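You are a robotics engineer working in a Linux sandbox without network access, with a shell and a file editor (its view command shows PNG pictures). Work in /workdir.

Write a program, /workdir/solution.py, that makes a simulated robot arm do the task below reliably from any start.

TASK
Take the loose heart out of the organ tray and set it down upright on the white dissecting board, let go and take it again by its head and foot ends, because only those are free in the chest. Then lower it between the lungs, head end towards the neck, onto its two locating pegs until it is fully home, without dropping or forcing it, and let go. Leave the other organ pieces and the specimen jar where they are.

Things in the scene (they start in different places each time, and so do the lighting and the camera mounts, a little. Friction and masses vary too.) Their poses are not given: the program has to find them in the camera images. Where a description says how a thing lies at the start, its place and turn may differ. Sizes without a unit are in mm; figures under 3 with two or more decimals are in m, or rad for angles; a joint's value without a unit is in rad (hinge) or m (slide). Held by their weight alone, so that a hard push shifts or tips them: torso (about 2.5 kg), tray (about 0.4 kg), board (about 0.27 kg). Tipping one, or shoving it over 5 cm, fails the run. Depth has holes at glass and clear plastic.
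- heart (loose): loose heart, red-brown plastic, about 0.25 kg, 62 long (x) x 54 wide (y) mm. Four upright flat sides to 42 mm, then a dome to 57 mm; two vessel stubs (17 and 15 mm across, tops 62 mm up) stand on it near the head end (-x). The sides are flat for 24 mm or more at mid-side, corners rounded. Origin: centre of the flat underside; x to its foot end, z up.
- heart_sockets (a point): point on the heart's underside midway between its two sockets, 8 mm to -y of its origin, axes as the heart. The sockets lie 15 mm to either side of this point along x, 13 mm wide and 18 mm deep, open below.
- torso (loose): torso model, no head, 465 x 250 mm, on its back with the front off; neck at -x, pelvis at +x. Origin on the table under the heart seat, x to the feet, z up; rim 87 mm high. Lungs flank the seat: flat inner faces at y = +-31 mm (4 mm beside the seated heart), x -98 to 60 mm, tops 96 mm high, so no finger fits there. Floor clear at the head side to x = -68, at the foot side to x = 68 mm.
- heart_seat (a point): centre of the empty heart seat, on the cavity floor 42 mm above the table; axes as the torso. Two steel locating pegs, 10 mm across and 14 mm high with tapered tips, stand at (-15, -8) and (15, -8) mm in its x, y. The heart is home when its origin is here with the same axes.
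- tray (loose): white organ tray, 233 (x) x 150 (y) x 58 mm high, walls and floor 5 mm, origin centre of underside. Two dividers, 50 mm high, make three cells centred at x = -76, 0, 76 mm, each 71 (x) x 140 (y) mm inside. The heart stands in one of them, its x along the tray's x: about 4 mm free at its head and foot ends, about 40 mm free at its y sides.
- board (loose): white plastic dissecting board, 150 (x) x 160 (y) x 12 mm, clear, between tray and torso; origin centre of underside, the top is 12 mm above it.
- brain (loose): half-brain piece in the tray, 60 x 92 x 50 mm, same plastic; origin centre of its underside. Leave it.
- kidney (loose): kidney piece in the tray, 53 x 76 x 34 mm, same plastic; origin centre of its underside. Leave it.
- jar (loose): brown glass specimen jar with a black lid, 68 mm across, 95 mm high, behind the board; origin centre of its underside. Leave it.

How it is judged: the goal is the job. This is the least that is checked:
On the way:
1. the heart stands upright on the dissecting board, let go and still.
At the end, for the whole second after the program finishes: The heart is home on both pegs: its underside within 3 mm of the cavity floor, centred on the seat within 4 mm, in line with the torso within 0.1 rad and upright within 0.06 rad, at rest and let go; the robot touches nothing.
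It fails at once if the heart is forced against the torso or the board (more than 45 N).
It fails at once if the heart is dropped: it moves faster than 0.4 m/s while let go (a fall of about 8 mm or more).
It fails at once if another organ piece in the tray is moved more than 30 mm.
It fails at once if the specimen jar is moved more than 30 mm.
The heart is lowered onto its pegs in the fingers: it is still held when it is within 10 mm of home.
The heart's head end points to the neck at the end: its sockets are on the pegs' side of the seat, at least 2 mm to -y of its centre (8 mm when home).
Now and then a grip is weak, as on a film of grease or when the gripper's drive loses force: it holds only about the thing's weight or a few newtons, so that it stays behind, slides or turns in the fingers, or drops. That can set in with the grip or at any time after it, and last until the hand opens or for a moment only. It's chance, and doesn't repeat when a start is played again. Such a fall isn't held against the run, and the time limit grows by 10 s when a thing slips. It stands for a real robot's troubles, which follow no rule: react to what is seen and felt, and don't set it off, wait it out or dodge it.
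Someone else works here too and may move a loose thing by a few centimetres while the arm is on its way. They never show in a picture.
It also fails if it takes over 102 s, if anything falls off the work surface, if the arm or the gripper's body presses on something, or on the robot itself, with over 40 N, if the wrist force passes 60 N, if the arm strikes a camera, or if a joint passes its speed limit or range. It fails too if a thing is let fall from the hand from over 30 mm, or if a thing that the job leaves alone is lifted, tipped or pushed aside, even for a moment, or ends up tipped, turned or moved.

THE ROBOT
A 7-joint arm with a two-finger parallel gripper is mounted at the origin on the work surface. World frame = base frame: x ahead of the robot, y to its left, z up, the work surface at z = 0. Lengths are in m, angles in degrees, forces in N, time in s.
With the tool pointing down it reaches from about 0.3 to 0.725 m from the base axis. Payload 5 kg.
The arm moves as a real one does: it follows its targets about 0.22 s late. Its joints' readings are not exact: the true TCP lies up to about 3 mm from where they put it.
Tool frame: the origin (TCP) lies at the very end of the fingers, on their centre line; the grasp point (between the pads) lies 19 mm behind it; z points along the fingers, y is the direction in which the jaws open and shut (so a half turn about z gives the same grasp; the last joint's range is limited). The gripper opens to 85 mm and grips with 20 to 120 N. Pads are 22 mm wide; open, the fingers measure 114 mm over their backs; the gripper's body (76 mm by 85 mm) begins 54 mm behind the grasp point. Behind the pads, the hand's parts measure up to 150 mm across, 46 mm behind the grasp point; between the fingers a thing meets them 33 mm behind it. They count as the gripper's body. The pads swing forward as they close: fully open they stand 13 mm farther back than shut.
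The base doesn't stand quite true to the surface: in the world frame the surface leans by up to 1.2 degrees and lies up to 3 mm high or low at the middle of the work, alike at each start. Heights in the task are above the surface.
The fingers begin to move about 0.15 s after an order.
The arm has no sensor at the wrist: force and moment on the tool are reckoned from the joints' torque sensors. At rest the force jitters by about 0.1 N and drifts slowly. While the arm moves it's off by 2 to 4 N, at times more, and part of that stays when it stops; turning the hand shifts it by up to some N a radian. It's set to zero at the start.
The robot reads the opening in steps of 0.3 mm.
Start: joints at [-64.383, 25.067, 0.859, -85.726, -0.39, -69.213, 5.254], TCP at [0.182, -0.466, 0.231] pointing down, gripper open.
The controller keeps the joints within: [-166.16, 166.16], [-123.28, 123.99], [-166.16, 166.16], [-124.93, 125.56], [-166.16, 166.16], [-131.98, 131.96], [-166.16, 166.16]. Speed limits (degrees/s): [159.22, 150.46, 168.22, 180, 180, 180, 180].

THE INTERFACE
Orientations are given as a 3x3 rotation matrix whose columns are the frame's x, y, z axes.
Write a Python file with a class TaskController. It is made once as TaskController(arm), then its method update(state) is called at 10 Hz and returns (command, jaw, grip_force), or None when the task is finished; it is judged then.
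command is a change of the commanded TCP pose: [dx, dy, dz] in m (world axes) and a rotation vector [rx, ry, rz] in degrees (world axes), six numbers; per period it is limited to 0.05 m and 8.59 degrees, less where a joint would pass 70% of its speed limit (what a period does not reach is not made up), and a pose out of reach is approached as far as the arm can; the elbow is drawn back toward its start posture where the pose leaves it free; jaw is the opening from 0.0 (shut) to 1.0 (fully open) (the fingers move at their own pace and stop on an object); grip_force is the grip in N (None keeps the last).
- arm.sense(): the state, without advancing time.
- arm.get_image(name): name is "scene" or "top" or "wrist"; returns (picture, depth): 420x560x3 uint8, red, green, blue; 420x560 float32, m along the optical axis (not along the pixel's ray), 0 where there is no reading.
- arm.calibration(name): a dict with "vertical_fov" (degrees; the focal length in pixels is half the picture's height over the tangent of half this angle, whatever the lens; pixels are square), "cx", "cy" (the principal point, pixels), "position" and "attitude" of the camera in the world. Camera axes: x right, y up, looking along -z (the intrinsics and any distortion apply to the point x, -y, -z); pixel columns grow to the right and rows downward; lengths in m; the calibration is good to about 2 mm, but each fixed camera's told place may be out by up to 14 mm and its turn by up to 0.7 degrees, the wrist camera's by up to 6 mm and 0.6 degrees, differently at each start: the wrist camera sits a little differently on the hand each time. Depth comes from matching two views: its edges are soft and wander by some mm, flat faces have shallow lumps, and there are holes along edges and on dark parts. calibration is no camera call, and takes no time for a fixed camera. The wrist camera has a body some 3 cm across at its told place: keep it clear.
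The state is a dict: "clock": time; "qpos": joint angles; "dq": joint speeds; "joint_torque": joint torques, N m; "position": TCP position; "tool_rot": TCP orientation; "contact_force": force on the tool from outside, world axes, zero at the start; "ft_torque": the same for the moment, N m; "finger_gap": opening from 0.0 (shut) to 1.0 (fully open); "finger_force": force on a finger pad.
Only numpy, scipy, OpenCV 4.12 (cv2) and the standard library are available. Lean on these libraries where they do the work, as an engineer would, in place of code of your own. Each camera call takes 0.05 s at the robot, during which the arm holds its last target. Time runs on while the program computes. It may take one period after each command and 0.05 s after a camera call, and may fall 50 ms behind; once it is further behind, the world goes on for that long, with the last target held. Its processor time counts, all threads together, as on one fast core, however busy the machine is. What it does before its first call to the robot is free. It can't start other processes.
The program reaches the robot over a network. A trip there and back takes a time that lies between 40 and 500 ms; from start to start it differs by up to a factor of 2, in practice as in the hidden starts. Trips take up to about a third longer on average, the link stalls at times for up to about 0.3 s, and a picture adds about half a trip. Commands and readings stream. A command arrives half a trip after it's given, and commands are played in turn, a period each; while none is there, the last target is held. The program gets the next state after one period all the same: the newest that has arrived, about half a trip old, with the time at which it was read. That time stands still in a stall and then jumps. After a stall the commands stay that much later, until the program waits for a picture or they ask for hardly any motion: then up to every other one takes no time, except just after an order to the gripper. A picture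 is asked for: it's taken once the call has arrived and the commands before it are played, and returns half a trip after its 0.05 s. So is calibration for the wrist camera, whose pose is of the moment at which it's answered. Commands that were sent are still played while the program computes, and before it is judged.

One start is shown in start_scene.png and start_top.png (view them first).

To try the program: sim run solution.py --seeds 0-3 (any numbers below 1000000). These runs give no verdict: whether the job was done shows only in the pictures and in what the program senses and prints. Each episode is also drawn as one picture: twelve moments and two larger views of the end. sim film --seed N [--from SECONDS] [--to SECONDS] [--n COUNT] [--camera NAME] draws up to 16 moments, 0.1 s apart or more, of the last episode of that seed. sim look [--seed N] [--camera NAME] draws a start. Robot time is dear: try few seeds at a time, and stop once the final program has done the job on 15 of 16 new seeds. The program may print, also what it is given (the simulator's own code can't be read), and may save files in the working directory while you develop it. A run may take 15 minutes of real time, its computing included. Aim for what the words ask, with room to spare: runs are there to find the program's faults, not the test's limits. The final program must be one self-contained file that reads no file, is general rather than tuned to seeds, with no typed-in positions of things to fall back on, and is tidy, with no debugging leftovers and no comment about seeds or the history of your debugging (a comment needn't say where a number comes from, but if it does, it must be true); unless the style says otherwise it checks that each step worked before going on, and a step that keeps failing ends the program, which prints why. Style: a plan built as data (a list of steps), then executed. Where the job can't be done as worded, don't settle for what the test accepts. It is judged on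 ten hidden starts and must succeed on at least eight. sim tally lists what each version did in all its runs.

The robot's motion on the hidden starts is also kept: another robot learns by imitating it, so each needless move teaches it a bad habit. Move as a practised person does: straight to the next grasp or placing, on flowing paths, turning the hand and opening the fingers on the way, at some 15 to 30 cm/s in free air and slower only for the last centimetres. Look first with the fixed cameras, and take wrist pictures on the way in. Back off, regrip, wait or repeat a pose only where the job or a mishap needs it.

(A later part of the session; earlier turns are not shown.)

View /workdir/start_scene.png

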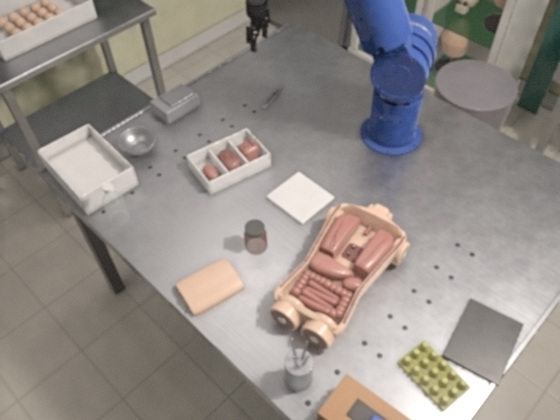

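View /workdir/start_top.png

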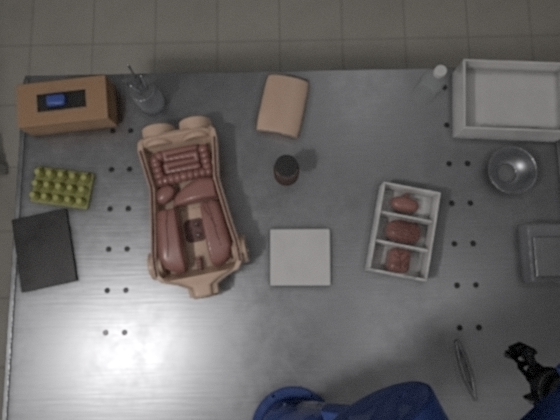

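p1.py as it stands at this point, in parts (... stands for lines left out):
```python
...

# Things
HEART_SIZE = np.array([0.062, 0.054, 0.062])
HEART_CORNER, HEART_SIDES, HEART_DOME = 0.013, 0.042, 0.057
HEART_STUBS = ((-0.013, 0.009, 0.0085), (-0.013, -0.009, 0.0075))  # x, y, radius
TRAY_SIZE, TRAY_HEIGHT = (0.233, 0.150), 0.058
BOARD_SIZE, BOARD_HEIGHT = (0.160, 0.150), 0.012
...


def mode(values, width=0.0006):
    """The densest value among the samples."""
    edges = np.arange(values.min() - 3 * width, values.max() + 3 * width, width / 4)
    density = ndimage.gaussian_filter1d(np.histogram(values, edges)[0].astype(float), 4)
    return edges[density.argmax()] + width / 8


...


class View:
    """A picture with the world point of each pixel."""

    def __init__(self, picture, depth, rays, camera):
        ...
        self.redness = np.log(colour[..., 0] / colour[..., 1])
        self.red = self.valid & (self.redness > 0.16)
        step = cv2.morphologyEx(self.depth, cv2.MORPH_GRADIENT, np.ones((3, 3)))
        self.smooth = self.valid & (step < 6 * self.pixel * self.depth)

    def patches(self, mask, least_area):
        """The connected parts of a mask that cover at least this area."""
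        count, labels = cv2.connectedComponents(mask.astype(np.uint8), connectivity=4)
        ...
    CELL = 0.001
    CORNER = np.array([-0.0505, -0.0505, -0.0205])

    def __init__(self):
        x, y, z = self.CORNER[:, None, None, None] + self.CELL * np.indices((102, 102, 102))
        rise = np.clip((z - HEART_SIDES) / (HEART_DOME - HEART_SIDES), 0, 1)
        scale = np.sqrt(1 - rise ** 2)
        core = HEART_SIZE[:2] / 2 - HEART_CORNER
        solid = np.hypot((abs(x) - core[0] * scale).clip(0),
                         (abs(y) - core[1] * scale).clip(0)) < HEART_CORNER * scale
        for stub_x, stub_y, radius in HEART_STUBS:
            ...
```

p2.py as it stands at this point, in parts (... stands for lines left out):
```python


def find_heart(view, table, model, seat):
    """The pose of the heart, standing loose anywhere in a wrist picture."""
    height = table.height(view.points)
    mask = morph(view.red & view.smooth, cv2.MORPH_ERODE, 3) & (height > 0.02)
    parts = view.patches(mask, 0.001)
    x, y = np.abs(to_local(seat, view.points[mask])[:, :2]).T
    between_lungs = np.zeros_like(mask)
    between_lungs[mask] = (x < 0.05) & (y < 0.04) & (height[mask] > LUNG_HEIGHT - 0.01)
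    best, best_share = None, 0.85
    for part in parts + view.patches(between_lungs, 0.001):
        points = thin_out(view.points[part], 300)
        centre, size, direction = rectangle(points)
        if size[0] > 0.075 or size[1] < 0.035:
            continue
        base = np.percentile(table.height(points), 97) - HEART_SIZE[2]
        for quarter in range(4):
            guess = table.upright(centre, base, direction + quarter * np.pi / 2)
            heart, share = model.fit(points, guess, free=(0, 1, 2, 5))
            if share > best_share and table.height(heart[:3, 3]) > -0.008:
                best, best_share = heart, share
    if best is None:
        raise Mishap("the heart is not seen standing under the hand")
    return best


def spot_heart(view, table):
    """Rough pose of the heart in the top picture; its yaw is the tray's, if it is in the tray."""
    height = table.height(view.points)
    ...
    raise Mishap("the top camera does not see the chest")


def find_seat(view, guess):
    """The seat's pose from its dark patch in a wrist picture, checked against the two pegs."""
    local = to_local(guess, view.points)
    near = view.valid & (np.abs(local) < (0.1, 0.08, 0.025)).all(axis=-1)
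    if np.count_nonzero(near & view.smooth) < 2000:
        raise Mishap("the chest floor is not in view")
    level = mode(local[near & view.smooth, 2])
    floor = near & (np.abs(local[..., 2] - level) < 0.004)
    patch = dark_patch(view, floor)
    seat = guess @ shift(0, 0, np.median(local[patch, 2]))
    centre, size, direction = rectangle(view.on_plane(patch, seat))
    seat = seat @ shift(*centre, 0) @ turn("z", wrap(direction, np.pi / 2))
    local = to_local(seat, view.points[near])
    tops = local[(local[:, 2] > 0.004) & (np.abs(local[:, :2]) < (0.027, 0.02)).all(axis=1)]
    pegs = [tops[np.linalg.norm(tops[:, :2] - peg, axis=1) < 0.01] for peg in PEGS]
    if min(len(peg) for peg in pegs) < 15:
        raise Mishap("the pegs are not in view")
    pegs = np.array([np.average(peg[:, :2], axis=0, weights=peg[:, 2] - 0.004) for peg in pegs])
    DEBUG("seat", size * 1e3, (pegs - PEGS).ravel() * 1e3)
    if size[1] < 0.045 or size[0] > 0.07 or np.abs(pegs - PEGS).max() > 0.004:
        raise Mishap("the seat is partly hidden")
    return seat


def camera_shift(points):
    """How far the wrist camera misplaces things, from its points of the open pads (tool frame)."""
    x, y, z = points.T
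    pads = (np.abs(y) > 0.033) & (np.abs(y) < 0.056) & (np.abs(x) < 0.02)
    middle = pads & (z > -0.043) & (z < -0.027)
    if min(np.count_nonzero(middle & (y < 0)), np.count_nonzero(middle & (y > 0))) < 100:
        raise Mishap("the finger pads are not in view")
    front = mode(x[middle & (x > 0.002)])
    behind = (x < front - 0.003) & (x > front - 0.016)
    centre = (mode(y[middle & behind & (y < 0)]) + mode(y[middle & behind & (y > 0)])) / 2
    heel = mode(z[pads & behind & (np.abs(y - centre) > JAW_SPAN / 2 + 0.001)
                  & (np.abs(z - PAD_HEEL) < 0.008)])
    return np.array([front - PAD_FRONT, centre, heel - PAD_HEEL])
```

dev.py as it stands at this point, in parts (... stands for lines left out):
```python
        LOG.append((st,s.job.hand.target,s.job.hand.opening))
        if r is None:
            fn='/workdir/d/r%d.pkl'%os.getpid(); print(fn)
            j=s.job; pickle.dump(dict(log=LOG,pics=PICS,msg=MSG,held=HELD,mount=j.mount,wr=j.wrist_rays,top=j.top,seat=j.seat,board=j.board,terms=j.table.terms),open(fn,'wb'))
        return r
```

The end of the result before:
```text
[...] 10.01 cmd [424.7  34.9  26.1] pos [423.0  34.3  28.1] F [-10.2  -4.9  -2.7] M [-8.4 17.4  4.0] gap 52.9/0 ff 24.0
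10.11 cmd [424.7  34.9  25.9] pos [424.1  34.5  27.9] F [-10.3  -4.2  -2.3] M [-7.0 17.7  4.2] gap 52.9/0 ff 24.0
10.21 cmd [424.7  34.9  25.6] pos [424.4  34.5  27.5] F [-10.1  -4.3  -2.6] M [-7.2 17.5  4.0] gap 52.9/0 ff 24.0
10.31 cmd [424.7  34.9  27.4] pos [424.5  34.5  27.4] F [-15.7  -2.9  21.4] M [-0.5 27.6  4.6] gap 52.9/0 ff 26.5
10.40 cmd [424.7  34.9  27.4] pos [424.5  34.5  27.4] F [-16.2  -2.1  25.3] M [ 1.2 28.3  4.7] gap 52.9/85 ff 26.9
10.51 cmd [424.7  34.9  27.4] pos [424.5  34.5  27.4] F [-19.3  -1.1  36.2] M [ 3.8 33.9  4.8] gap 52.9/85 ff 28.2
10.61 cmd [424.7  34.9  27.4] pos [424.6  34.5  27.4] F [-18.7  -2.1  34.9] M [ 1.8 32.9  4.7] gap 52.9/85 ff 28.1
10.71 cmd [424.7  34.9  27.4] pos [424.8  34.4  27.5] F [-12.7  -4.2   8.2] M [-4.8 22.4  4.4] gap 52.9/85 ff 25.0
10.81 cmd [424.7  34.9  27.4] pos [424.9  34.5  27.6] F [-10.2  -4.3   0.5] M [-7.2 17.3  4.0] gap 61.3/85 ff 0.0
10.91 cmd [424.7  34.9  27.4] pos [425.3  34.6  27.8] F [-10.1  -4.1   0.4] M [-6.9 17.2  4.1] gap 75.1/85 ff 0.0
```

```bash
cd /workdir; cat > t3.py <<'E'
exec(open('p1.py').read())
import pickle,glob
from scipy.optimize import least_squares
from v3 import sc
np.set_printoptions(precision=2,suppress=True,linewidth=200)
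D=[]
for fn in sorted(glob.glob('d/r*.pkl')):
    D+=pickle.load(open(fn,'rb')).get('held',[])
def sdf(L,p):
    r,pe,pq,x1,y1,r1,x2,y2,r2,zd,zt=p
    def body(L):
        x,y,z=L.T; ax,ay=abs(x),abs(y); cx,cy=31-r,27-r
        lo=np.zeros(len(x));hi=np.full(len(x),2.)
        for i in range(30):
            s=(lo+hi)/2; ins=np.hypot((ax-cx*s).clip(0),(ay-cy*s).clip(0))<r*s; hi=np.where(ins,s,hi);lo=np.where(ins,lo,s)
        return (s**pe+((z-42).clip(0)/(zd-42))**pq)**(1/pe)-1
    f=body(L); g=np.stack([(body(L+e*.2)-body(L-e*.2))/.4 for e in np.eye(3)],-1); d=f/np.linalg.norm(g,axis=1)
    for a,b,c in((x1,y1,r1),(x2,y2,r2)):
        u=np.hypot(L[:,0]-a,L[:,1]-b)-c; w=L[:,2]-zt
        d=np.minimum(d,np.minimum(np.maximum(u,w),0)+np.hypot(u.clip(0),w.clip(0)))
    return d
Ls=[(ax,to_local(G,thin_out(P,1500))*1e3) for ax,P,G in D]
def loc(ax,L,q):
    t=np.zeros(3);t[1-ax]=q[0];t[2]=q[1]; t[ax]=q[3]; w=np.zeros(3);w[ax]=np.radians(q[2])
    return (L-t)@Rotation.from_rotvec(w).as_matrix()
def res(v):
    L=np.vstack([loc(ax,L,v[11+4*i:15+4*i]) for i,(ax,L) in enumerate(Ls)])
    return np.r_[sdf(L,v[:11]),v[14::4]*3,(v[10]-62)*100]
v0=np.r_[13,2,2,-13,9,8.5,-13,-9,7.5,57,62,np.zeros(4*len(Ls))]
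for i,(ax,L) in enumerate(Ls): 
    v0[11+4*i:14+4*i]=least_squares(lambda q:sdf(loc(ax,L,np.r_[q,0]),v0[:11]),[0,0,0],loss='soft_l1',f_scale=.5,diff_step=None,x_scale=1).x
print(v0[11:].reshape(-1,4))
def jac(v):
    r=res(v);return np.stack([(res(v+e*.02)-r)/.02 for e in np.eye(len(v))],1)
v=least_squares(res,v0,jac,loss='cauchy',f_scale=.4,max_nfev=15).x
print(v[:11]);print(np.c_[[a for a,_ in Ls],v[11:].reshape(-1,4)],np.median(abs(res(v0))),np.median(abs(res(v))))
R=[]
for i,((ax,_),(_,P,G)) in enumerate(zip(Ls,D)):
    Q=loc(ax,to_local(G,P)*1e3,v[11+4*i:15+4*i]);e=sdf(Q,v[:11]);col=cv2.applyColorMap(np.clip(128+e/1.5*128,0,255).astype('u1')[:,None],cv2.COLORMAP_TURBO)[:,0]
    Q/=1e3
    R.append(np.vstack([sc(Q,0,1,(-.035,-.035),(.035,.035),4000,col),sc(Q,1-ax,2,(-.035,-.005),(.035,.065),4000,col)]))
cv2.imwrite('a.png',np.hstack(R))
E
python3 t3.py
```

View /workdir/a.png

```text
[[ 0.47 -0.16  0.31  0.  ]
 [ 1.85 -0.82  0.    0.  ]
 [-0.5   0.91 -0.09  0.  ]
 [ 3.86 -1.04 -0.02  0.  ]
 [ 0.21 -1.5   0.06  0.  ]
 [ 0.38  0.08 -0.16  0.  ]
 [ 0.12  1.94 -0.09  0.  ]]
[ 13.5    2.22   2.22 -13.81   9.09   7.94 -14.01  -9.97   6.94  57.3   62.  ]
[[ 1.    3.43 -1.52  1.98  0.16]
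 [ 1.    0.83 -1.38  2.11  0.07]
 [ 0.   -0.27  0.36  0.09 -1.17]
 [ 1.    2.83 -1.6   1.92 -0.21]
 [ 0.    0.13 -1.91 -0.07 -1.55]
 [ 1.   -0.19 -0.62  2.23 -0.02]
 [ 0.    0.5   1.47 -0.11 -1.46]] 0.36055085421724664 0.21755367569089357
```

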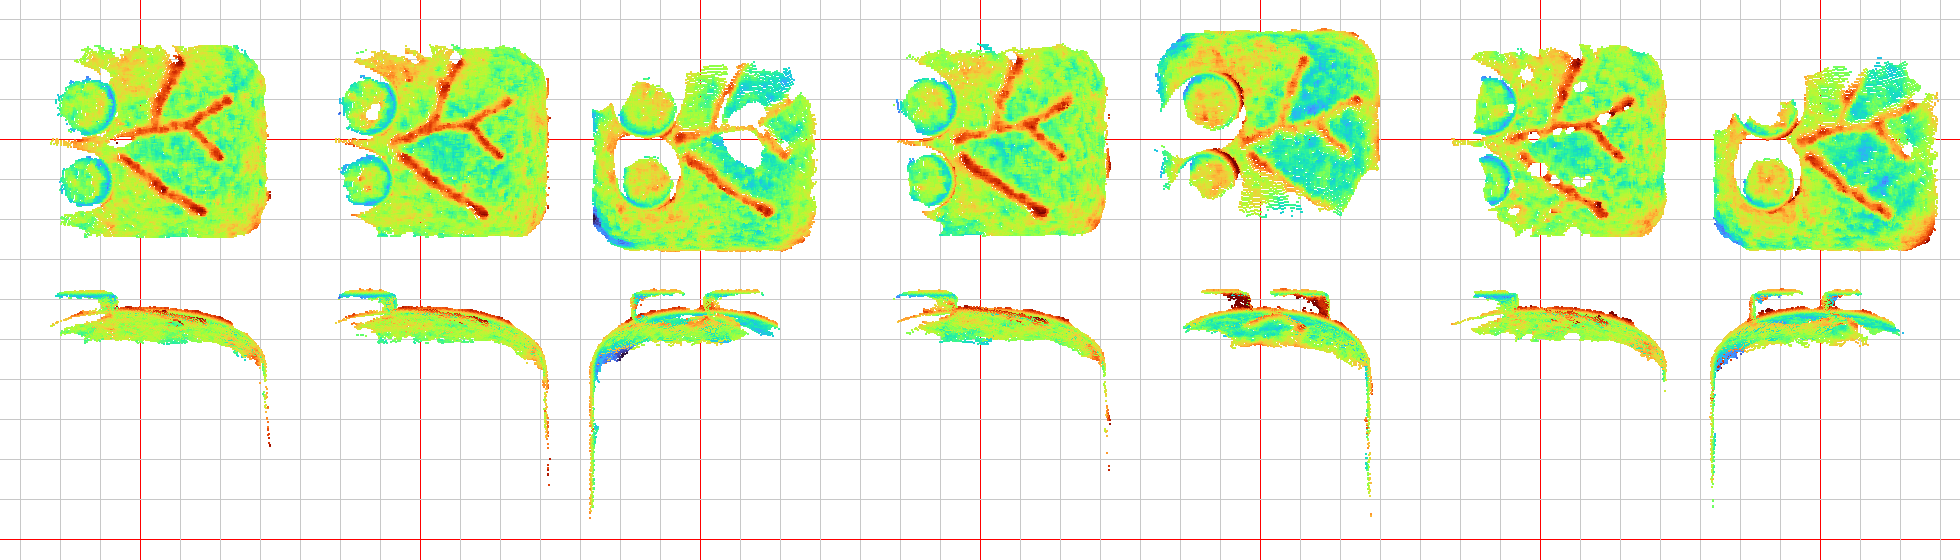

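```bash
cd /workdir; python3 - <<'E'
s=open('t3.py').read()
s=s.replace("r,pe,pq,x1,y1,r1,x2,y2,r2,zd,zt=p","rh,pe,rf,x1,y1,r1,x2,y2,r2,zd,dx=p; zt=62; pq=pe")
s=s.replace("x,y,z=L.T; ax,ay=abs(x),abs(y); cx,cy=31-r,27-r","x,y,z=L.T; x=x-dx; r=np.where(x<0,rh,rf); ax,ay=abs(x),abs(y); cx,cy=31-np.sign(x)*dx-r,27-r")
s=s.replace("v[14::4]*3,(v[10]-62)*100]","v[14::4]*100,v[13::4]*100]").replace("13,2,2,-13,9,8.5,-13,-9,7.5,57,62,","14,2,12,-14,9,8.5,-14,-10,7.5,57,0,")
s=s.replace("loss='cauchy',f_scale=.4,max_nfev=15","loss='soft_l1',f_scale=.3,max_nfev=25").replace("print(v0[11:].reshape(-1,4))","v0[13::4]=0")
open('t3.py','w').write(s)
E
python3 t3.py
```

View /workdir/a.png

```text
[ 13.98   2.15  14.21 -13.62   8.98   8.07 -13.76  -9.97   7.09  57.37  -7.06]
[[ 1.    4.88 -1.28  0.    0.  ]
 [ 1.    2.35 -1.17  0.    0.  ]
 [ 0.   -0.34  0.51 -0.    0.  ]
 [ 1.    4.27 -1.35  0.   -0.  ]
 [ 0.    0.17 -1.78 -0.   -0.  ]
 [ 1.    1.42 -0.43  0.   -0.  ]
 [ 0.    0.52  1.65 -0.   -0.  ]] 0.3980441558036865 0.19996617402332767
```

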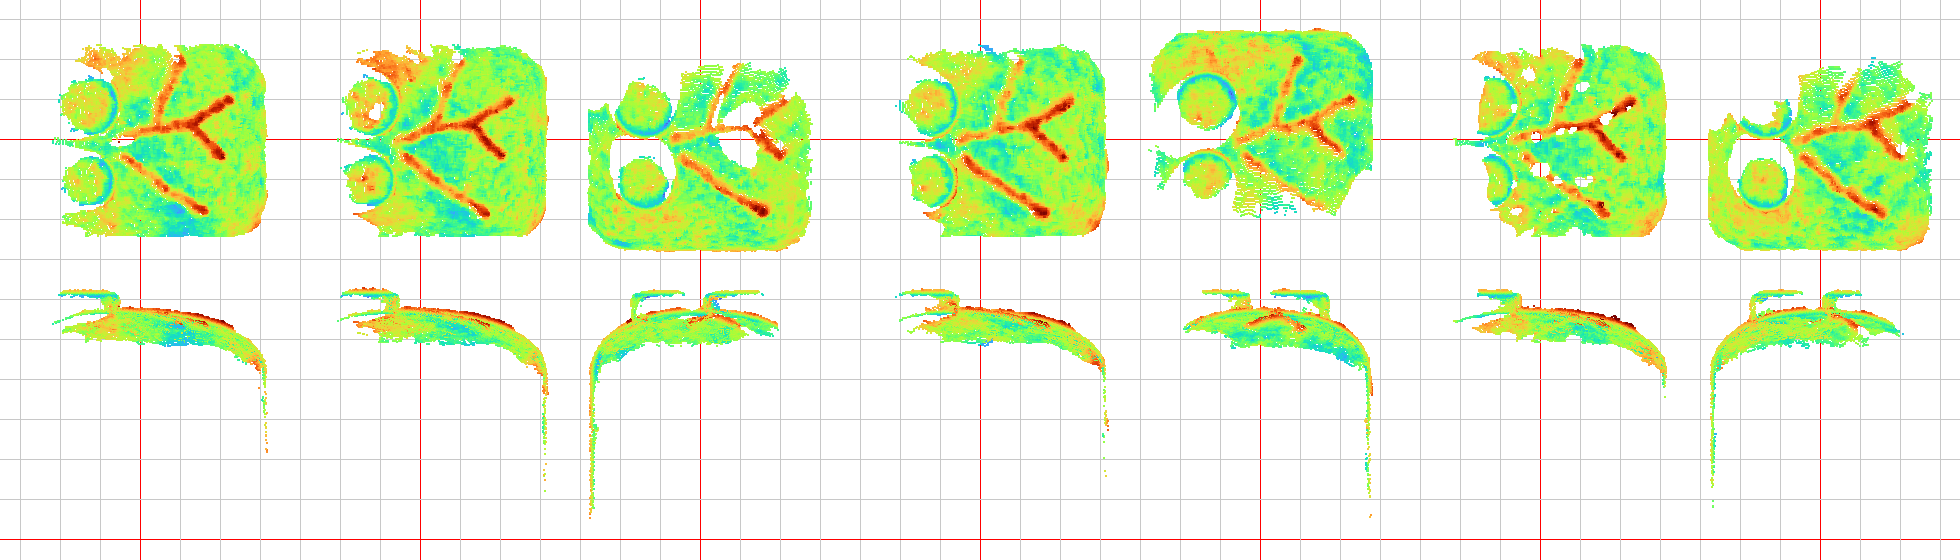

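```bash
cd /workdir; python3 - <<'E'
s=open('p1.py').read()
s=s.replace('''HEART_CORNER, HEART_SIDES, HEART_DOME = 0.013, 0.042, 0.057
HEART_STUBS = ((-0.013, 0.009, 0.0085), (-0.013, -0.009, 0.0075))  # x, y, radius''','''HEART_CORNER, HEART_SIDES = 0.014, 0.042
HEART_APEX, HEART_FULLNESS = (-0.007, 0.0573), 2.15  # the dome's top (x, z) and its profile's exponent
HEART_STUBS = ((-0.0137, 0.009, 0.0083), (-0.0137, -0.010, 0.0073))  # x, y, radius''')
s=s.replace('''        rise = np.clip((z - HEART_SIDES) / (HEART_DOME - HEART_SIDES), 0, 1)
        scale = np.sqrt(1 - rise ** 2)
''','''        rise = np.clip((z - HEART_SIDES) / (HEART_APEX[1] - HEART_SIDES), 0, 1)
        scale = (1 - rise ** HEART_FULLNESS) ** (1 / HEART_FULLNESS)
''').replace("np.hypot((abs(x) - core[0] * scale).clip(0),","np.hypot((abs(x - HEART_APEX[0] * (1 - scale)) - core[0] * scale).clip(0),")
s=s.replace('''    def __init__(self):
        x, y, z = self.CORNER[:, None, None, None] + self.CELL * np.indices((102, 102, 102))''','''    def __init__(self):
        x, y, z = (start + self.CELL * index
                   for start, index in zip(self.CORNER, np.indices((102, 102, 102), sparse=True)))''')
s=s.replace('''        self.smooth = self.valid & (step < 6 * self.pixel * self.depth)
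''','''        self.smooth = self.valid & (step < 6 * self.pixel * self.depth)
        self.organs = morph(self.red & self.smooth, cv2.MORPH_ERODE, 3)
''').replace('"""A picture with the world point of each pixel."""','"""A picture with the world point of each pixel, and masks: red, smooth (no depth edge), both."""')
open('p1.py','w').write(s)

s=open('p2.py').read()
a=s.index('def find_heart'); b=s.index('def spot_heart')
s=s[:a]+'''def find_heart(view, table, model, seat):
    """The pose of the heart, standing or leaning anywhere in a wrist picture."""
    height = table.height(view.points)
    mask = view.organs & (height > 0.02)
    x, y = np.abs(to_local(seat, view.points[mask])[:, :2]).T
    between_lungs = np.zeros_like(mask)
    between_lungs[mask] = (x < 0.065) & (y < 0.028) & (height[mask] > SEAT_HEIGHT + 0.04)
    guesses = []
    for part in view.patches(mask, 0.001) + view.patches(between_lungs, 0.001):
        points = thin_out(view.points[part], 300)
        centre, size, direction = rectangle(points)
        base = np.percentile(table.height(points), 97) - HEART_SIZE[2]
        if size[0] < 0.075 and size[1] > 0.035 and base > -0.01:
            guesses += [(points, table.upright(centre, base, direction + quarter * np.pi / 2))
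                        for quarter in range(4)]
    for free in ((0, 1, 2, 5), (0, 1, 2, 3, 4, 5)):
        fits = [model.fit(points, guess, free) for points, guess in guesses]
        heart, share = max(fits, key=lambda fit: fit[1], default=(None, 0))
        DEBUG("heart", heart, np.sort([f[1] for f in fits])[::-1][:4] * 100)
        if share > 0.88 and tilt_of(heart) < 0.6:
            return heart
    raise Mishap("the heart is not seen standing under the hand")


'''+s[b:]
a=s.index('def find_seat'); b=s.index('def camera_shift')
s=s[:a]+'''def find_seat(view, guess):
    """The seat's pose from its dark patch and its pegs in a wrist picture, and whether it is exact."""
    local = to_local(guess, view.points)
    near = view.valid & (np.abs(local) < (0.1, 0.08, 0.025)).all(axis=-1)
    if np.count_nonzero(near & view.smooth) < 2000:
        raise Mishap("the chest floor is not in view")
    level = mode(local[near & view.smooth, 2])
    patch = dark_patch(view, near & (np.abs(local[..., 2] - level) < 0.004))
    seat = guess @ shift(0, 0, np.median(local[patch, 2]))
    centre, size, direction = rectangle(view.on_plane(patch, seat))
    seat = seat @ shift(*centre, 0) @ turn("z", wrap(direction, np.pi / 2))

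    local = to_local(seat, view.points[near])
    pegs = [local[(local[:, 2] > 0.004) & (np.linalg.norm(local[:, :2] - peg, axis=1) < 0.011)] for peg in PEGS]
    if min(len(peg) for peg in pegs) < 15:
        return seat, False
    errors = np.array([np.average(peg[:, :2], axis=0, weights=peg[:, 2] - 0.004) for peg in pegs]) - PEGS
    DEBUG("seat", size * 1e3, errors.ravel() * 1e3, np.linalg.inv(guess) @ seat)
    # Where a lung or the heart hides an edge of the patch, the pegs alone tell the place across the chest.
    hidden = HEART_SIZE[:2] - size
    across = errors[:, 1].mean() * (0.5 if hidden[1] < 0.0015 else 1.0)
    exact = abs(hidden[0]) < 0.004 and -0.004 < hidden[1] < 0.008 and np.abs(errors[:, 0]).max() < 0.0025
    return seat @ shift(0, across, 0), exact


def fingers_fit(view, tool, width):
    """Whether there is room for the open fingers beside a thing of this width."""
    x, y, z = to_local(tool, view.points[view.valid]).T
    aside = np.abs(y) - width / 2
    in_the_way = (np.abs(x) < 0.012) & (aside > 0.008) & (aside < 0.026) & (z < -0.004) & (z > -0.05)
    DEBUG("blocked mm2", float(((view.depth[view.valid][in_the_way] * view.pixel) ** 2).sum() * 1e6))
    return ((view.depth[view.valid][in_the_way] * view.pixel) ** 2).sum() < 6e-5


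'''+s[b:]
s=s.replace('''    front = mode(x[middle & (x > 0.002)])''','''    front = mode(x[middle & (x > 0.002)])''')
open('p2.py','w').write(s)
s=open('p1.py').read()
s=s.replace('''    """The densest value among the samples."""
''','''    """The densest value among the samples."""
    if len(values) < 10:
        raise Mishap("the picture shows too little to measure")
''')
open('p1.py','w').write(s)

s=open('p3.py').read()
a=s.index('class Hand:')
s=s[:a]+'''class Hand:
    """Moves the arm and the fingers. Its generators yield one command per period."""

    GRIP_FORCE = 20.0
    COLLISION_FORCE = 14.0
    LEAD = 0.0015  # of the target over the arm, where contact is expected

    def __init__(self, state):
        self.state = state
        self.target = tool_pose(state)
        self.opening = JAW_SPAN
        self.held_gap = None
        self.force_bias = np.zeros(3)

    @property
    def tool(self):
        return tool_pose(self.state)

    @property
    def gap(self):
        return self.state["finger_gap"] * JAW_SPAN

    @property
    def force(self):
        return self.state["contact_force"] - self.force_bias

    @property
    def lag(self):
        return self.target[:3, 3] - self.state["position"]

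    def step_to(self, target):
        rotation = Rotation.from_matrix(target[:3, :3] @ self.target[:3, :3].T)
        command = np.r_[target[:3, 3] - self.target[:3, 3], rotation.as_rotvec(degrees=True)]
        self.target = target
        yield command, self.opening / JAW_SPAN, self.GRIP_FORCE
        if self.held_gap is not None and self.gap < self.held_gap - 0.004:
            self.held_gap = None
            raise Mishap("the heart slipped in the fingers")

    def follow_bias(self):
        """In free air the force reading wanders with the arm's motion; a knock is quicker than that."""
        self.force_bias += self.force.clip(-1, 1)

    def wait(self, done, periods):
        """Stay until done() or for so many periods; says whether it is done."""
        for _ in range(periods):
            if done():
                return True
            yield from self.step_to(self.target)
        return done()

    def arrive(self, tolerance):
        def there():
            self.follow_bias()
            turn_left = abs(wrap(yaw_of(self.tool) - yaw_of(self.target)))
            return max(np.linalg.norm(self.lag), 0.1 * turn_left) < tolerance

        if not (yield from self.wait(there, 20)):
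            self.target = self.tool  # the pose is beyond the arm: count on from where it got to

    def move(self, *vias):
        """Follow a path, giving way if the hand runs into something."""
        for target in trajectory(self.target, vias):
            yield from self.step_to(target)
            if -self.force @ self.lag > self.COLLISION_FORCE * max(np.linalg.norm(self.lag), 0.002):
                yield from self.give_way()
                raise Mishap("the hand ran into something")
            self.follow_bias()

    def give_way(self):
        """Take the target back to where the arm is, and a little farther."""
        way_back = -self.lag * (1 + 0.003 / np.linalg.norm(self.lag))
        count = int(np.linalg.norm(way_back) / 0.03) + 1
        for _ in range(count):
            yield from self.step_to(shift(*way_back / count) @ self.target)

    def feel_down(self, goal, lowest, enough, force):
        """Creep down until the hand is low enough or is pushed back with this force.

        The arm is stiff and its readings come late, so the target never leads it by much and
        never goes below the lowest height. Heights count from the goal; returns the one reached.
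        """
        def above(tool):
            return tool[2, 3] - goal[2, 3]

        for _ in range(35):
            height = above(self.tool)
            if self.force[2] > force:
                yield from self.step_to(raised(self.target, max(0, height - above(self.target))))
                break
            if height < enough:
                break
            if height > above(self.target) + 2 * self.LEAD:
                self.follow_bias()
            step = np.clip(above(self.target) - max(lowest, height - self.LEAD), 0, CREEP * PERIOD)
            yield from self.step_to(raised(self.target, -step))
        return height

    def pinches(self):
        """Let the closing fingers come to rest; says whether they press on something."""
        readings = deque(maxlen=3)

        def at_rest():
            if not readings or self.state["clock"] > readings[-1][0] + PERIOD / 2:
                readings.append((self.state["clock"], self.gap))
            return self.gap < 0.01 or (len(readings) == 3 and abs(readings[0][1] - self.gap) < 0.001)

        yield from self.wait(at_rest, 15)
        return self.gap > 0.01

    def close(self, width):
        """Close the fingers and check that they hold a thing of this width."""
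        self.opening = 0.0
        yield from self.wait(lambda: self.gap < width + 0.003, 20)
        if not (yield from self.pinches()) or abs(self.gap - width) > 0.004:
            raise Mishap(f"the fingers stopped at {self.gap * 1000:.0f} mm, not on the heart")
        if self.state["finger_force"] < self.GRIP_FORCE / 2:
            raise Mishap("the grip is too weak to lift the heart")
        self.held_gap = self.gap

    def open(self, opening):
        free = min(self.gap + 0.003, opening - 0.003)
        self.held_gap, self.opening = None, opening
        if not (yield from self.wait(lambda: self.gap > free, 25)):
            raise Mishap("the fingers did not open")


# ---------------------------------------------------------------- the job

ENDS, SIDES = 0, 1  # the heart's axis along which the jaws close
GRIP_HEIGHT = 0.016  # of the TCP above the heart's underside
CLEARANCE = 0.026  # under the carried heart
FINGER_ROOM = 0.022  # opening beyond the heart's width


def grasp(axis, sign):
    """The tool's pose in the heart's frame, with the camera on the side of this sign."""
    yaw = sign * np.pi / 2 if axis == ENDS else (1 - sign) * np.pi / 2
    return shift(0, 0, GRIP_HEIGHT) @ turn("z", yaw) @ DOWN


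class Job:
    """What is known of the scene, and the steps' actions. An action may return the next step's name."""

    def __init__(self, arm):
        self.model = HeartModel()
        self.arm = arm
        self.hand = Hand(arm.sense())
        self.start = self.hand.tool
        top, wrist = arm.calibration("top"), arm.calibration("wrist")
        self.top_rays, self.wrist_rays = camera_rays(top), camera_rays(wrist)
        self.top_camera = pose(top["attitude"], top["position"])
        self.mount = np.linalg.inv(self.start) @ pose(wrist["attitude"], wrist["position"])
        self.table = self.heart = self.board = self.seat = None
        self.axis, self.grip = SIDES, None  # how the heart is held: jaw axis, tool in the heart's frame
        self.calibrated = self.stood_on_board = False
        self.top_error = None  # how far the top camera misplaced the heart, until that is put to use

    # Looking

    def top_view(self):
        """A top picture, cut down to the arm's work area, and the table as it appears there."""
        view = View(*self.arm.get_image("top"), self.top_rays, self.top_camera)
        x, y, z = np.moveaxis(view.points, -1, 0)
        view.valid &= (x > 0.2) & (x < 0.95) & (np.abs(y) < 0.6) & (np.abs(z) < 0.16)
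        points = thin_out(view.points[view.valid], 5000)
        return view, Plane(points, np.median(points[:, 2]), bands=(0.02, 0.01, 0.005, 0.004))

    def wrist_view(self, tolerance=0.008):
        """A wrist picture, as soon as the hand is this close to its target, and the hand's pose in it."""
        yield from self.hand.arrive(tolerance)
        before = self.arm.sense()
        picture, depth = self.arm.get_image("wrist")
        tool = tool_pose(self.arm.sense())
        # The picture is taken late in the time between the two readings.
        tool[:3, 3] += 0.25 * (before["position"] - tool[:3, 3])
        view = View(picture, depth, self.wrist_rays, tool @ self.mount)
        if not self.calibrated:
            error = camera_shift(to_local(tool, view.points[view.valid & (view.depth < 0.17)]))
            self.mount, self.calibrated = shift(*-error) @ self.mount, True
            view = View(picture, depth, self.wrist_rays, tool @ self.mount)
            self.measure_table(view)
            DEBUG("shift", error * 1e3, "table", self.table.terms * 1e3)
        return view, tool

    def measure_table(self, view):
        points = thin_out(view.points[view.smooth & ~view.red], 5000)
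        heights = self.table.height(points)
        level = mode(heights[np.abs(heights) < 0.03], width=0.0015)
        self.table = Plane(points, points[:, 2] - heights + level, bands=(0.004, 0.003, 0.002, 0.002))
        self.board = self.table.upright(self.board[:3, 3], BOARD_HEIGHT, yaw_of(self.board))
        self.seat = self.table.upright(self.seat[:3, 3], SEAT_HEIGHT, yaw_of(self.seat))

    def measure_grip(self, view, tool):
        """Measure how the heart sits in the fingers: between the pads it can slide and turn."""
        points = view.points[view.organs]
        x, y, z = to_local(tool, points).T
        points = points[(np.abs(x) < 0.05) & (np.abs(y) < HEART_SIZE[self.axis] / 2 - 0.003)
                        & (z > -0.055) & (z < 0.035)]
        if len(points) < 300:
            raise Mishap("the heart is not seen in the fingers")
        DUMP(self.axis, to_local(tool, points), np.linalg.inv(self.grip))
        points = thin_out(points, 400)
        free = (1 - self.axis, 2, 3 + self.axis)
        expected = tool @ np.linalg.inv(self.grip)
        heart, share = self.model.fit(points, expected, free)
        if share < 0.9:
            guesses = [expected @ shift(0, 0, 0.03 - slide) @ turn("xy"[self.axis], angle) @ shift(0, 0, -0.03)
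                       for angle in (-0.8, -0.4, 0, 0.4, 0.8) for slide in (0, 0.01, 0.02)]
            heart, share = max((self.model.fit(points, guess, free) for guess in guesses), key=lambda fit: fit[1])
        DEBUG("grip", share, np.linalg.inv(expected) @ heart, np.linalg.inv(expected) @ self.model.fit(points, heart)[0])
        if share < 0.75:
            raise Mishap("the heart's pose in the fingers is unclear")
        self.grip = np.linalg.inv(heart) @ tool

    # Planning

    def chest_grasp(self):
        """The grip by the ends with which the camera leads the way from the board to the chest."""
        return grasp(ENDS, -np.sign(to_local(self.seat, self.board[:3, 3])[1]))

    def nearest_grasp(self, axis):
        return min((grasp(axis, 1), grasp(axis, -1)),
                   key=lambda grip: turning_cost([self.hand.target, self.heart @ grip]))

    def choose_grasp(self, view):
        """Pick a grip that the fingers have room for; returns the name of the step that takes it."""
        self.stood_on_board |= self.stands_on_board()
        options = [(axis, self.nearest_grasp(axis), TAKE_OUT) for axis in (SIDES, ENDS)]
        if self.stood_on_board and turning_cost([self.heart @ self.chest_grasp()]) == 0:
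            options.insert(0, (ENDS, self.chest_grasp(), TAKE_ENDS))
        for axis, grip, step in options:
            if fingers_fit(view, self.heart @ grip, HEART_SIZE[axis]):
                self.axis, self.grip = axis, grip
                return step
        raise Mishap("there is no room for the fingers beside the heart")

    def board_spot(self):
        """Where to stand the heart, turned so that the hand has the least turning left to do."""
        regrasp = self.chest_grasp()
        spots = [self.board @ turn("z", yaw) for yaw in np.radians(np.arange(0, 360, 5))]
        return min(spots, key=lambda spot: turning_cost(
            [self.hand.target, spot @ self.grip, spot @ regrasp, self.seat @ regrasp]))

    def stands_on_board(self):
        inside = np.abs(to_local(self.board, self.heart[:3, 3])) < (0.055, 0.05, 0.005)
        return bool(inside.all() and tilt_of(self.heart) < 0.08)

    def over_torso(self, tool):
        x, y, _ = to_local(self.seat, tool[:3, 3])
        return -0.2 < x < 0.33 and abs(y) < 0.16

    def at_height(self, tool, height):
        """The same tool pose, moved up or down to this height above the table."""
        return raised(tool, height - self.table.height(tool[:3, 3]))

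    def carrying_height(self, obstacle):
        return obstacle + CLEARANCE + self.grip[2, 3]

    # Steps

    def survey(self):
        yield from self.hand.arrive(0.008)
        view, self.table = self.top_view()
        self.heart = spot_heart(view, self.table)
        self.board = spot_board(view, self.table)
        self.seat = spot_seat(view, self.table)

    def approach_heart(self):
        start, rough = self.hand.target, self.heart
        look = raised(rough @ self.nearest_grasp(SIDES) @ shift(-0.012, 0, 0), 0.094)
        # The arm sweeps round its base, high over whatever lies between.
        middle = (start[:2, 3] + look[:2, 3]) / 2
        middle *= max(1, 0.42 / np.linalg.norm(middle))
        middle = self.table.upright(middle, 0.2, (wrist_yaw(start) + wrist_yaw(look)) / 2) @ DOWN
        yield from self.hand.move(Via(middle, blend=0.4), Via(look))
        view, _ = yield from self.wrist_view()
        self.heart = find_heart(view, self.table, self.model, self.seat)
        if self.grip is None:
            self.top_error = (self.heart - rough)[:2, 3]
        return self.choose_grasp(view)

    def take_heart(self):
        goal = self.heart @ self.grip
        self.hand.opening = HEART_SIZE[self.axis] + FINGER_ROOM
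        aside, _, down = np.abs(to_local(goal, self.hand.target[:3, 3]))[[1, 0, 2]]
        over = goal @ shift(0, 0, -min(0.06, down - (0.01 if aside < 0.005 else 0)))
        yield from self.hand.move(Via(over, blend=0.03), Via(goal @ shift(0, 0, -0.02)), Via(goal, NEAR))
        yield from self.hand.arrive(0.006)
        yield from self.hand.close(HEART_SIZE[self.axis])

    def carry_to_board(self):
        start, spot = self.hand.target, self.board_spot() @ self.grip
        height = self.carrying_height(LUNG_HEIGHT if self.over_torso(start) else TRAY_HEIGHT)
        yield from self.hand.move(Via(self.at_height(start, height), blend=0.025),
                                  Via(self.at_height(spot, height), blend=0.07), Via(raised(spot, 0.04)))
        view, tool = yield from self.wrist_view(0.003)
        self.measure_grip(view, tool)
        rough, self.board = self.board, find_board(view, self.table, self.board)
        if self.top_error is not None:
            # Either thing may have been moved since the top picture: trust the smaller difference.
            error = min(self.top_error, (self.board - rough)[:2, 3], key=np.linalg.norm)
            DEBUG("top error", self.top_error * 1e3, (self.board - rough)[:2, 3] * 1e3)
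            self.seat, self.top_error = shift(*error, 0) @ self.seat, None

    def set_down(self):
        yaw = yaw_of(self.hand.target @ np.linalg.inv(self.grip))
        goal = self.board @ turn("z", yaw - yaw_of(self.board)) @ self.grip
        yield from self.hand.move(Via(raised(goal, 0.02), blend=0.012), Via(raised(goal, 0.006), NEAR),
                                  Via(raised(goal, 0.001), SLOW))
        height = yield from self.hand.feel_down(goal, lowest=-0.0003, enough=0.0008, force=6.0)
        DEBUG("board height", height * 1e3, self.hand.force)
        if height > 0.004:
            raise Mishap(f"the heart stopped {height * 1000:.0f} mm above the board")
        self.heart = self.hand.tool @ np.linalg.inv(self.grip)
        yield from self.hand.open(JAW_SPAN)

    def turn_hand(self):
        yield from self.hand.move(Via(self.hand.target @ shift(0, 0, -0.03), blend=0.015),
                                  Via(raised(self.heart @ self.chest_grasp(), 0.045)))
        view, _ = yield from self.wrist_view()
        DEBUG("on board", np.linalg.inv(self.heart) @ find_heart(view, self.table, self.model, self.seat))
        self.heart = find_heart(view, self.table, self.model, self.seat)
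        if not self.stands_on_board():
            self.board = find_board(view, self.table, self.board)
        return self.choose_grasp(view)

    def carry_to_chest(self):
        # Just short of the seat, the camera looks straight down between the lungs.
        start, height = self.hand.target, self.carrying_height(LUNG_HEIGHT)
        look = self.at_height(self.seat @ self.chest_grasp() @ shift(-0.065, 0, 0), height)
        yield from self.hand.move(Via(self.at_height(start, height), blend=0.015 if self.over_torso(start) else 0.06),
                                  Via(look))
        view, tool = yield from self.wrist_view(0.002)
        self.measure_grip(view, tool)
        if tilt_of(self.grip) > 0.14 or np.linalg.norm(self.grip[:3, 3] - (0, 0, GRIP_HEIGHT)) > 0.015:
            print("The heart has shifted in the fingers: taking it back to the board.")
            return TO_BOARD
        self.seat, exact = find_seat(view, self.seat)
        if not exact:
            raise Mishap("the seat is partly hidden")

    def lower_onto_pegs(self):
        def above_home(height):
            return self.seat @ shift(0, 0, height) @ self.grip

        home, lungs = above_home(0), LUNG_HEIGHT - SEAT_HEIGHT
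        yield from self.hand.move(Via(above_home(lungs + CLEARANCE), blend=0.018), Via(above_home(0.03), NEAR),
                                  Via(above_home(PEG_HEIGHT + 0.005), NEAR / 2),
                                  Via(above_home(PEG_HEIGHT + 0.0005), SLOW))
        entered = PEG_HEIGHT - 0.0013
        height = yield from self.hand.feel_down(home, lowest=0.01, enough=entered, force=10.0)
        DEBUG("peg height", height * 1e3, self.hand.force)
        if height < entered:
            yield from self.hand.move(Via(above_home(0.001), SLOW))
            height = yield from self.hand.feel_down(home, lowest=-0.0005, enough=0.0005, force=10.0)
        DEBUG("seat height", height * 1e3, self.hand.force, np.linalg.inv(self.seat) @ self.hand.tool @ np.linalg.inv(self.grip))
        if height > 0.0025:
            raise Mishap(f"the heart stopped {height * 1000:.0f} mm short of home")

    def let_go(self):
        yield from self.hand.open(HEART_SIZE[ENDS] + 0.018)
        yield from self.hand.move(Via(self.hand.target @ shift(0, 0, -0.075)))
        view, _ = yield from self.wrist_view(0.004)
        self.heart = find_heart(view, self.table, self.model, self.seat)
        error = np.linalg.inv(self.seat) @ self.heart
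        x, y, z = error[:3, 3]
        report = f"({x * 1000:.1f}, {y * 1000:.1f}, {z * 1000:.1f}) mm and {yaw_of(error):.3f} rad from the seat"
        if np.hypot(x, y) > 0.005 or z > 0.003 or abs(yaw_of(error)) > 0.12 or tilt_of(error) > 0.06:
            raise Mishap(f"the heart is not home: {report}")
        print(f"The heart is home: {report}.")
        return DONE

    def find_again(self):
        """Look for the heart where the hand lost it, unless the fingertips still have it."""
        lost = self.hand.tool
        if self.hand.opening == 0 and self.table.height(lost[:3, 3]) > self.table.height(self.heart[:3, 3]) + 0.05:
            if (yield from self.hand.pinches()):
                self.hand.held_gap = self.hand.gap
                self.grip[2, 3] = HEART_SIDES
                return TO_BOARD
        yield from self.hand.open(JAW_SPAN)
        start = self.hand.target
        height = 0.175 if self.over_torso(lost) else 0.125
        look = self.table.upright(lost[:3, 3], height, yaw_of(start)) @ DOWN
        clear = self.at_height(start, max(height, self.table.height(start[:3, 3])))
        yield from self.hand.move(Via(clear, blend=0.02), Via(look))
        view, _ = yield from self.wrist_view(0.004)
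        self.heart = find_heart(view, self.table, self.model, self.seat)
        return self.choose_grasp(view)

    def search_from_above(self):
        """Take the arm out of the top camera's way and look over the whole table."""
        self.hand.opening = JAW_SPAN
        middle = self.table.upright((0.45, self.start[1, 3] / 2), 0.23, 0) @ DOWN
        yield from self.hand.move(Via(self.at_height(self.hand.target, 0.21), blend=0.05),
                                  Via(middle, blend=0.2), Via(self.start))
        yield from self.hand.arrive(0.03)
        self.heart = spot_heart(*self.top_view())
        return APPROACH


# ---------------------------------------------------------------- the plan

SURVEY, APPROACH = "survey the table", "approach the heart"
TAKE_OUT, TO_BOARD = "take the heart out", "carry it to the board"
TAKE_ENDS, TO_CHEST = "take it by its ends", "carry it to the chest"
FIND, SEARCH, DONE = "find the heart again", "search the table", "done"

# After a failure the plan goes on from if_held while the heart is in the fingers, else from if_empty.
Step = namedtuple("Step", "name action if_held if_empty", defaults=(None, FIND))

PLAN = [
    Step(SURVEY, Job.survey, if_empty=SURVEY),
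    Step(APPROACH, Job.approach_heart),
    Step(TAKE_OUT, Job.take_heart),
    Step(TO_BOARD, Job.carry_to_board, if_held=TO_BOARD),
    Step("set it down", Job.set_down, if_held=TO_BOARD),
    Step("turn the hand", Job.turn_hand),
    Step(TAKE_ENDS, Job.take_heart),
    Step(TO_CHEST, Job.carry_to_chest, if_held=TO_CHEST),
    Step("lower it onto the pegs", Job.lower_onto_pegs, if_held=TO_CHEST),
    Step("let go and check", Job.let_go),
]
RECOVERY = [
    Step(FIND, Job.find_again, if_empty=SEARCH),
    Step(SEARCH, Job.search_from_above, if_empty=SEARCH),
]
MAX_FAILURES, MAX_VISITS = 3, 6  # per step


class TaskController:
    def __init__(self, arm):
        self.job = Job(arm)
        self.commands = self.execute(PLAN + RECOVERY)

    def update(self, state):
        self.job.hand.state = state
        return next(self.commands, None)

    def execute(self, steps):
        names = [step.name for step in steps]
        name, failures, visits = names[0], Counter(), Counter()
        while name != DONE:
            index = names.index(name)
            step = steps[index]
            visits[name] += 1
            if visits[name] > MAX_VISITS:
                print(f"Giving up: the job keeps coming back to '{name}'.")
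                return
            DEBUG(name)
            try:
                name = (yield from step.action(self.job)) or names[index + 1]
            except Mishap as mishap:
                failures[name] += 1
                print(f"'{name}' failed: {mishap}.")
                if failures[name] >= MAX_FAILURES:
                    print(f"Giving up: '{name}' has failed {MAX_FAILURES} times.")
                    return
                name = step.if_empty if self.job.hand.held_gap is None else step.if_held
'''
s=s.replace('FAST, NEAR, CREEP = 0.28, 0.12, 0.005  # m/s: in free air, close to things, into contact','FAST, NEAR, SLOW, CREEP = 0.28, 0.12, 0.025, 0.006  # m/s: from free air down to contact')
s=s.replace("aside, _, down = np.abs(to_local(goal, self.hand.target[:3, 3]))[[1, 0, 2]]","_, aside, down = np.abs(to_local(goal, self.hand.target[:3, 3]))")
open('p3.py','w').write(s)
s=open('dev.py').read().replace('top=j.top,','')
open('dev.py','w').write(s)
E
cat > mk.sh <<'E'
cat p1.py p2.py p3.py dev.py > run.py
cat p1.py p2.py p3.py | grep -v 'DEBUG(\|DUMP(' > solution.py
E
sh mk.sh; sim run run.py --seeds 0-1;  sim run run.py --seeds 6-7
```

```text
seed 0: ran (26.33 s, 0.07 s of it while the program computed)
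  peaks (forces smoothed over 0.04 s; joint_speed as a share of its limit): {'wrist_N': 20.01, 'joint_speed': 0.37}
  printed:
    0.1 survey the table
    0.1 approach the heart
    2.8 shift [-3.5  2.1 -3.2] table [12.4  5.4 -4.9]
    2.8 heart [ 556.6 -225.9    6. ]/[ 0.3 -0.7  8.6] [100.   72.   70.3  68.3]
    2.8 blocked mm2 0.00
    2.8 take the heart out
    5.0 carry it to the board
    7.5 grip 0.99 [ 4.2  0.  -1. ]/[-0.  -0.3 -0. ] [ 4.2  0.3 -1. ]/[ 0.2 -0.3  0.5]
    7.5 top error [-5.7 -3.7] [-9.1 -4.3]
    7.5 set it down
    9.4 board height 0.61 [ 0.3 -0.1  0.3]
    9.9 turn the hand
    12.0 heart [426.2  34.   11. ]/[ 0.3 -0.7 -1.4] [100.   72.   69.7  68.7]
    12.0 on board [-1.2 -0.2 -0.3]/[ 0.  -0.1 -0.4]
    12.0 heart [426.2  34.   11. ]/[ 0.3 -0.7 -1.4] [100.   72.   69.7  68.7]
    12.0 blocked mm2 5.89
    12.0 take it by its ends
    13.8 carry it to the chest
    16.0 grip 1.00 [ 0.   1.3 -1.4]/[-0.5  0.   0. ] [-1.   1.3 -1.3]/[-0.6  0.4 -0. ]
    'carry it to the chest' failed: the seat is partly hidden.
    16.0 carry it to the chest
    17.2 grip 1.00 [0.  0.1 0. ]/[ 0.2 -0.   0. ] [-0.8  0.1  0.1]/[ 0.2  0.5 -0.3]
    17.2 seat [60.9 53.9] [ 0.3  0.4  0.2 -0.4] [-20.8   0.1   0.2]/[-0.  -0.  -9.3]
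    17.2 lower it onto the pegs
    20.8 peg height 12.56 [0.7 0.9 0.4]
    23.1 seat height 0.16 [ 0.2 -0.2 -1. ] [ 0.2 -0.2  0.2]/[ 0.1 -0.  -0. ]
    23.1 let go and check
    24.6 heart [472.5 302.9  41.5]/[  0.4  -0.7 -11.6] [100.  100.   71.3  71.3]
    The heart is home: (-0.7, -0.8, -0.8) mm and -0.018 rad from the seat.
    /workdir/d/r10044.pkl
seed 1: ran (28.6 s)
  peaks (forces smoothed over 0.04 s; joint_speed as a share of its limit): {'wrist_N': 4.64, 'joint_speed': 0.37}
  printed:
    0.1 survey the table
    0.1 approach the heart
    4.8 shift [-2.8 -4.  -1.8] table [ 9.1  3.  -6.7]
    4.8 heart [574.5 375.5   5. ]/[ 0.2 -0.5 -4.1] [99.7 73.7 71.3 71. ]
    4.8 blocked mm2 0.00
    4.8 take the heart out
    7.2 carry it to the board
    9.7 grip 0.98 [ 0.6 -0.   0.2]/[-0.   0.2 -0. ] [ 0.5 -0.   0.2]/[0.1 0.2 0.4]
    9.7 top error [  9.9 -24.1] [  9.6 -19.2]
    9.7 set it down
    12.1 board height 0.68 [ 0.2 -2.3 -0.1]
    12.6 turn the hand
    14.8 heart [531.2  90.    9.6]/[ 0.2 -0.5  3.1] [99.7 71.7 70.  69.7]
    14.8 on board [-0.6  1.7 -3.2]/[0.  0.1 1.3]
    14.8 heart [531.2  90.    9.6]/[ 0.2 -0.5  3.1] [99.7 71.7 70.  69.7]
    14.8 blocked mm2 3.21
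    14.8 take it by its ends
    16.9 carry it to the chest
    19.3 grip 1.00 [-0.  -1.3  3.1]/[ 0.1  0.  -0. ] [-0.1 -1.3  3.1]/[0.  0.4 0. ]
    19.3 seat [60.9 53.5] [ 0.3 -0.5 -0.6 -0.3] [2.7 1.  2.8]/[-0.  -0.   0.1]
    19.3 lower it onto the pegs
    23.2 peg height 12.67 [-0.3  0.6  1.2]
    25.1 seat height 0.10 [-0.2 -0.2 -0.2] [-0.2 -0.3  0.1]/[-0.1  0.  -0. ]
    25.1 let go and check
    26.7 heart [ 565.5 -221.5   42.3]/[ 0.1 -0.5 10.3] [99.7 99.3 70.7 70. ]
    The heart is home: (1.1, -0.5, -0.3) mm and -0.002 rad from the seat.
    /workdir/d/r10045.pkl
seed 0 drawn, picture: /workdir/pics/film_15_0.png
seed 1 drawn, picture: /workdir/pics/film_15_1.png
2 run
seed 6: ran (25.57 s, 0.29 s of it while the program computed)
  peaks (forces smoothed over 0.04 s; joint_speed as a share of its limit): {'wrist_N': 19.23, 'joint_speed': 0.37}
  printed:
    0.1 survey the table
    0.1 approach the heart
    2.9 shift [-0.1  1.9 -5.4] table [10.5  3.  -4.4]
    2.9 heart [ 622.  -306.8    6.1]/[ 0.2 -0.6 -7.4] [100.   73.3  70.7  70. ]
    2.9 blocked mm2 0.00
    2.9 take the heart out
    5.2 carry it to the board
    7.8 grip 0.99 [ 3.9  0.  -0.1]/[0. 0. 0.] [ 4.   0.2 -0.1]/[0.3 0.  0.5]
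    7.8 top error [ 1.6 -3.5] [6.  1.6]
    7.8 set it down
    9.6 board height 0.49 [ 1.4 -1.2 -0.4]
    10.0 turn the hand
    12.1 heart [459.7 -21.5  11.6]/[ 0.2 -0.6 -4.4] [100.   73.   72.3  69.7]
    12.1 on board [ 0.5 -0.6 -1. ]/[ 0.  -0.2 -0.2]
    12.1 heart [459.7 -21.5  11.6]/[ 0.2 -0.6 -4.4] [100.   73.   72.3  69.7]
    12.1 blocked mm2 8.20
    12.1 take it by its ends
    14.1 carry it to the chest
    16.4 grip 1.00 [ 0.   1.4 -1.3]/[-0.2 -0.   0. ] [-0.6  1.4 -1.3]/[-0.2  0.6 -0.3]
    16.4 seat [59.9 53.4] [ 0.2  0.5 -0.4  0.4] [ 4.4  4.2 -0.7]/[ 0.  -0.   1.3]
    16.4 lower it onto the pegs
    20.1 peg height 12.39 [ 0.6 -0.1 -0.2]
    22.2 seat height 0.33 [ 0.4 -0.   0. ] [-0.1 -0.4  0.3]/[ 0.1  0.  -0. ]
    22.2 let go and check
    23.7 heart [521.8 255.6  42.7]/[ 0.2 -0.6 -4.5] [100.   99.7  73.   72. ]
    The heart is home: (0.0, -0.7, -0.3) mm and -0.033 rad from the seat.
    /workdir/d/r11734.pkl
seed 7: ran (25.94 s, 0.11 s of it while the program computed)
  peaks (forces smoothed over 0.04 s; joint_speed as a share of its limit): {'wrist_N': 5.41, 'joint_speed': 0.37}
  printed:
    0.1 survey the table
    0.1 approach the heart
    4.4 shift [-0.5 -1.7 -2. ] table [ 6.3 -1.3 -2.3]
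    4.4 heart [571.6 342.9   6.1]/[-0.1 -0.4 10.7] [99.7 71.7 69.3 69. ]
    4.4 blocked mm2 0.00
    4.4 take the heart out
    6.8 carry it to the board
    9.4 grip 0.99 [ 2.6  0.  -0.6]/[-0.  0. -0.] [ 2.6  0.1 -0.6]/[ 0.  -0.   0.4]
    9.4 top error [ 6.  -1.4] [0.  1.5]
    9.4 set it down
    11.3 board height 0.62 [ 1.1 -0.3  0.3]
    11.9 turn the hand
    14.1 heart [520.   23.2  10.6]/[-0.1 -0.4  5.1] [100.   72.3  64.3  61.7]
    14.1 on board [-2.7  0.5 -2.6]/[ 0.  -0.   1.4]
    14.1 heart [520.   23.2  10.6]/[-0.1 -0.4  5.1] [100.   72.3  64.3  61.7]
    14.1 blocked mm2 5.45
    14.1 take it by its ends
    16.3 carry it to the chest
    18.4 grip 1.00 [ 0.  -0.5  3.4]/[ 0.4  0.  -0. ] [ 0.  -0.5  3.4]/[ 0.3 -0.2  0.7]
    18.4 seat [60.5 53.1] [ 0.5 -0.9 -0.2 -1.1] [ 2.6  0.2 -0.8]/[ 0.  -0.   0.1]
    18.4 lower it onto the pegs
    21.2 peg height 12.35 [-0.2 -0.4  1.1]
    22.8 seat height 0.44 [ 1.3  0.3 -0.9] [ 0.1 -0.4  0.4]/[-0.1 -0.  -0. ]
    22.8 let go and check
    24.3 heart [ 552.8 -225.    43.1]/[-0.1 -0.4 -5. ] [100.  100.   75.7  75.7]
    The heart is home: (0.6, 0.1, 0.5) mm and 0.010 rad from the seat.
    /workdir/d/r11733.pkl
seed 6 drawn, picture: /workdir/pics/film_17_6.png
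seed 7 drawn, picture: /workdir/pics/film_17_7.png
2 run
```

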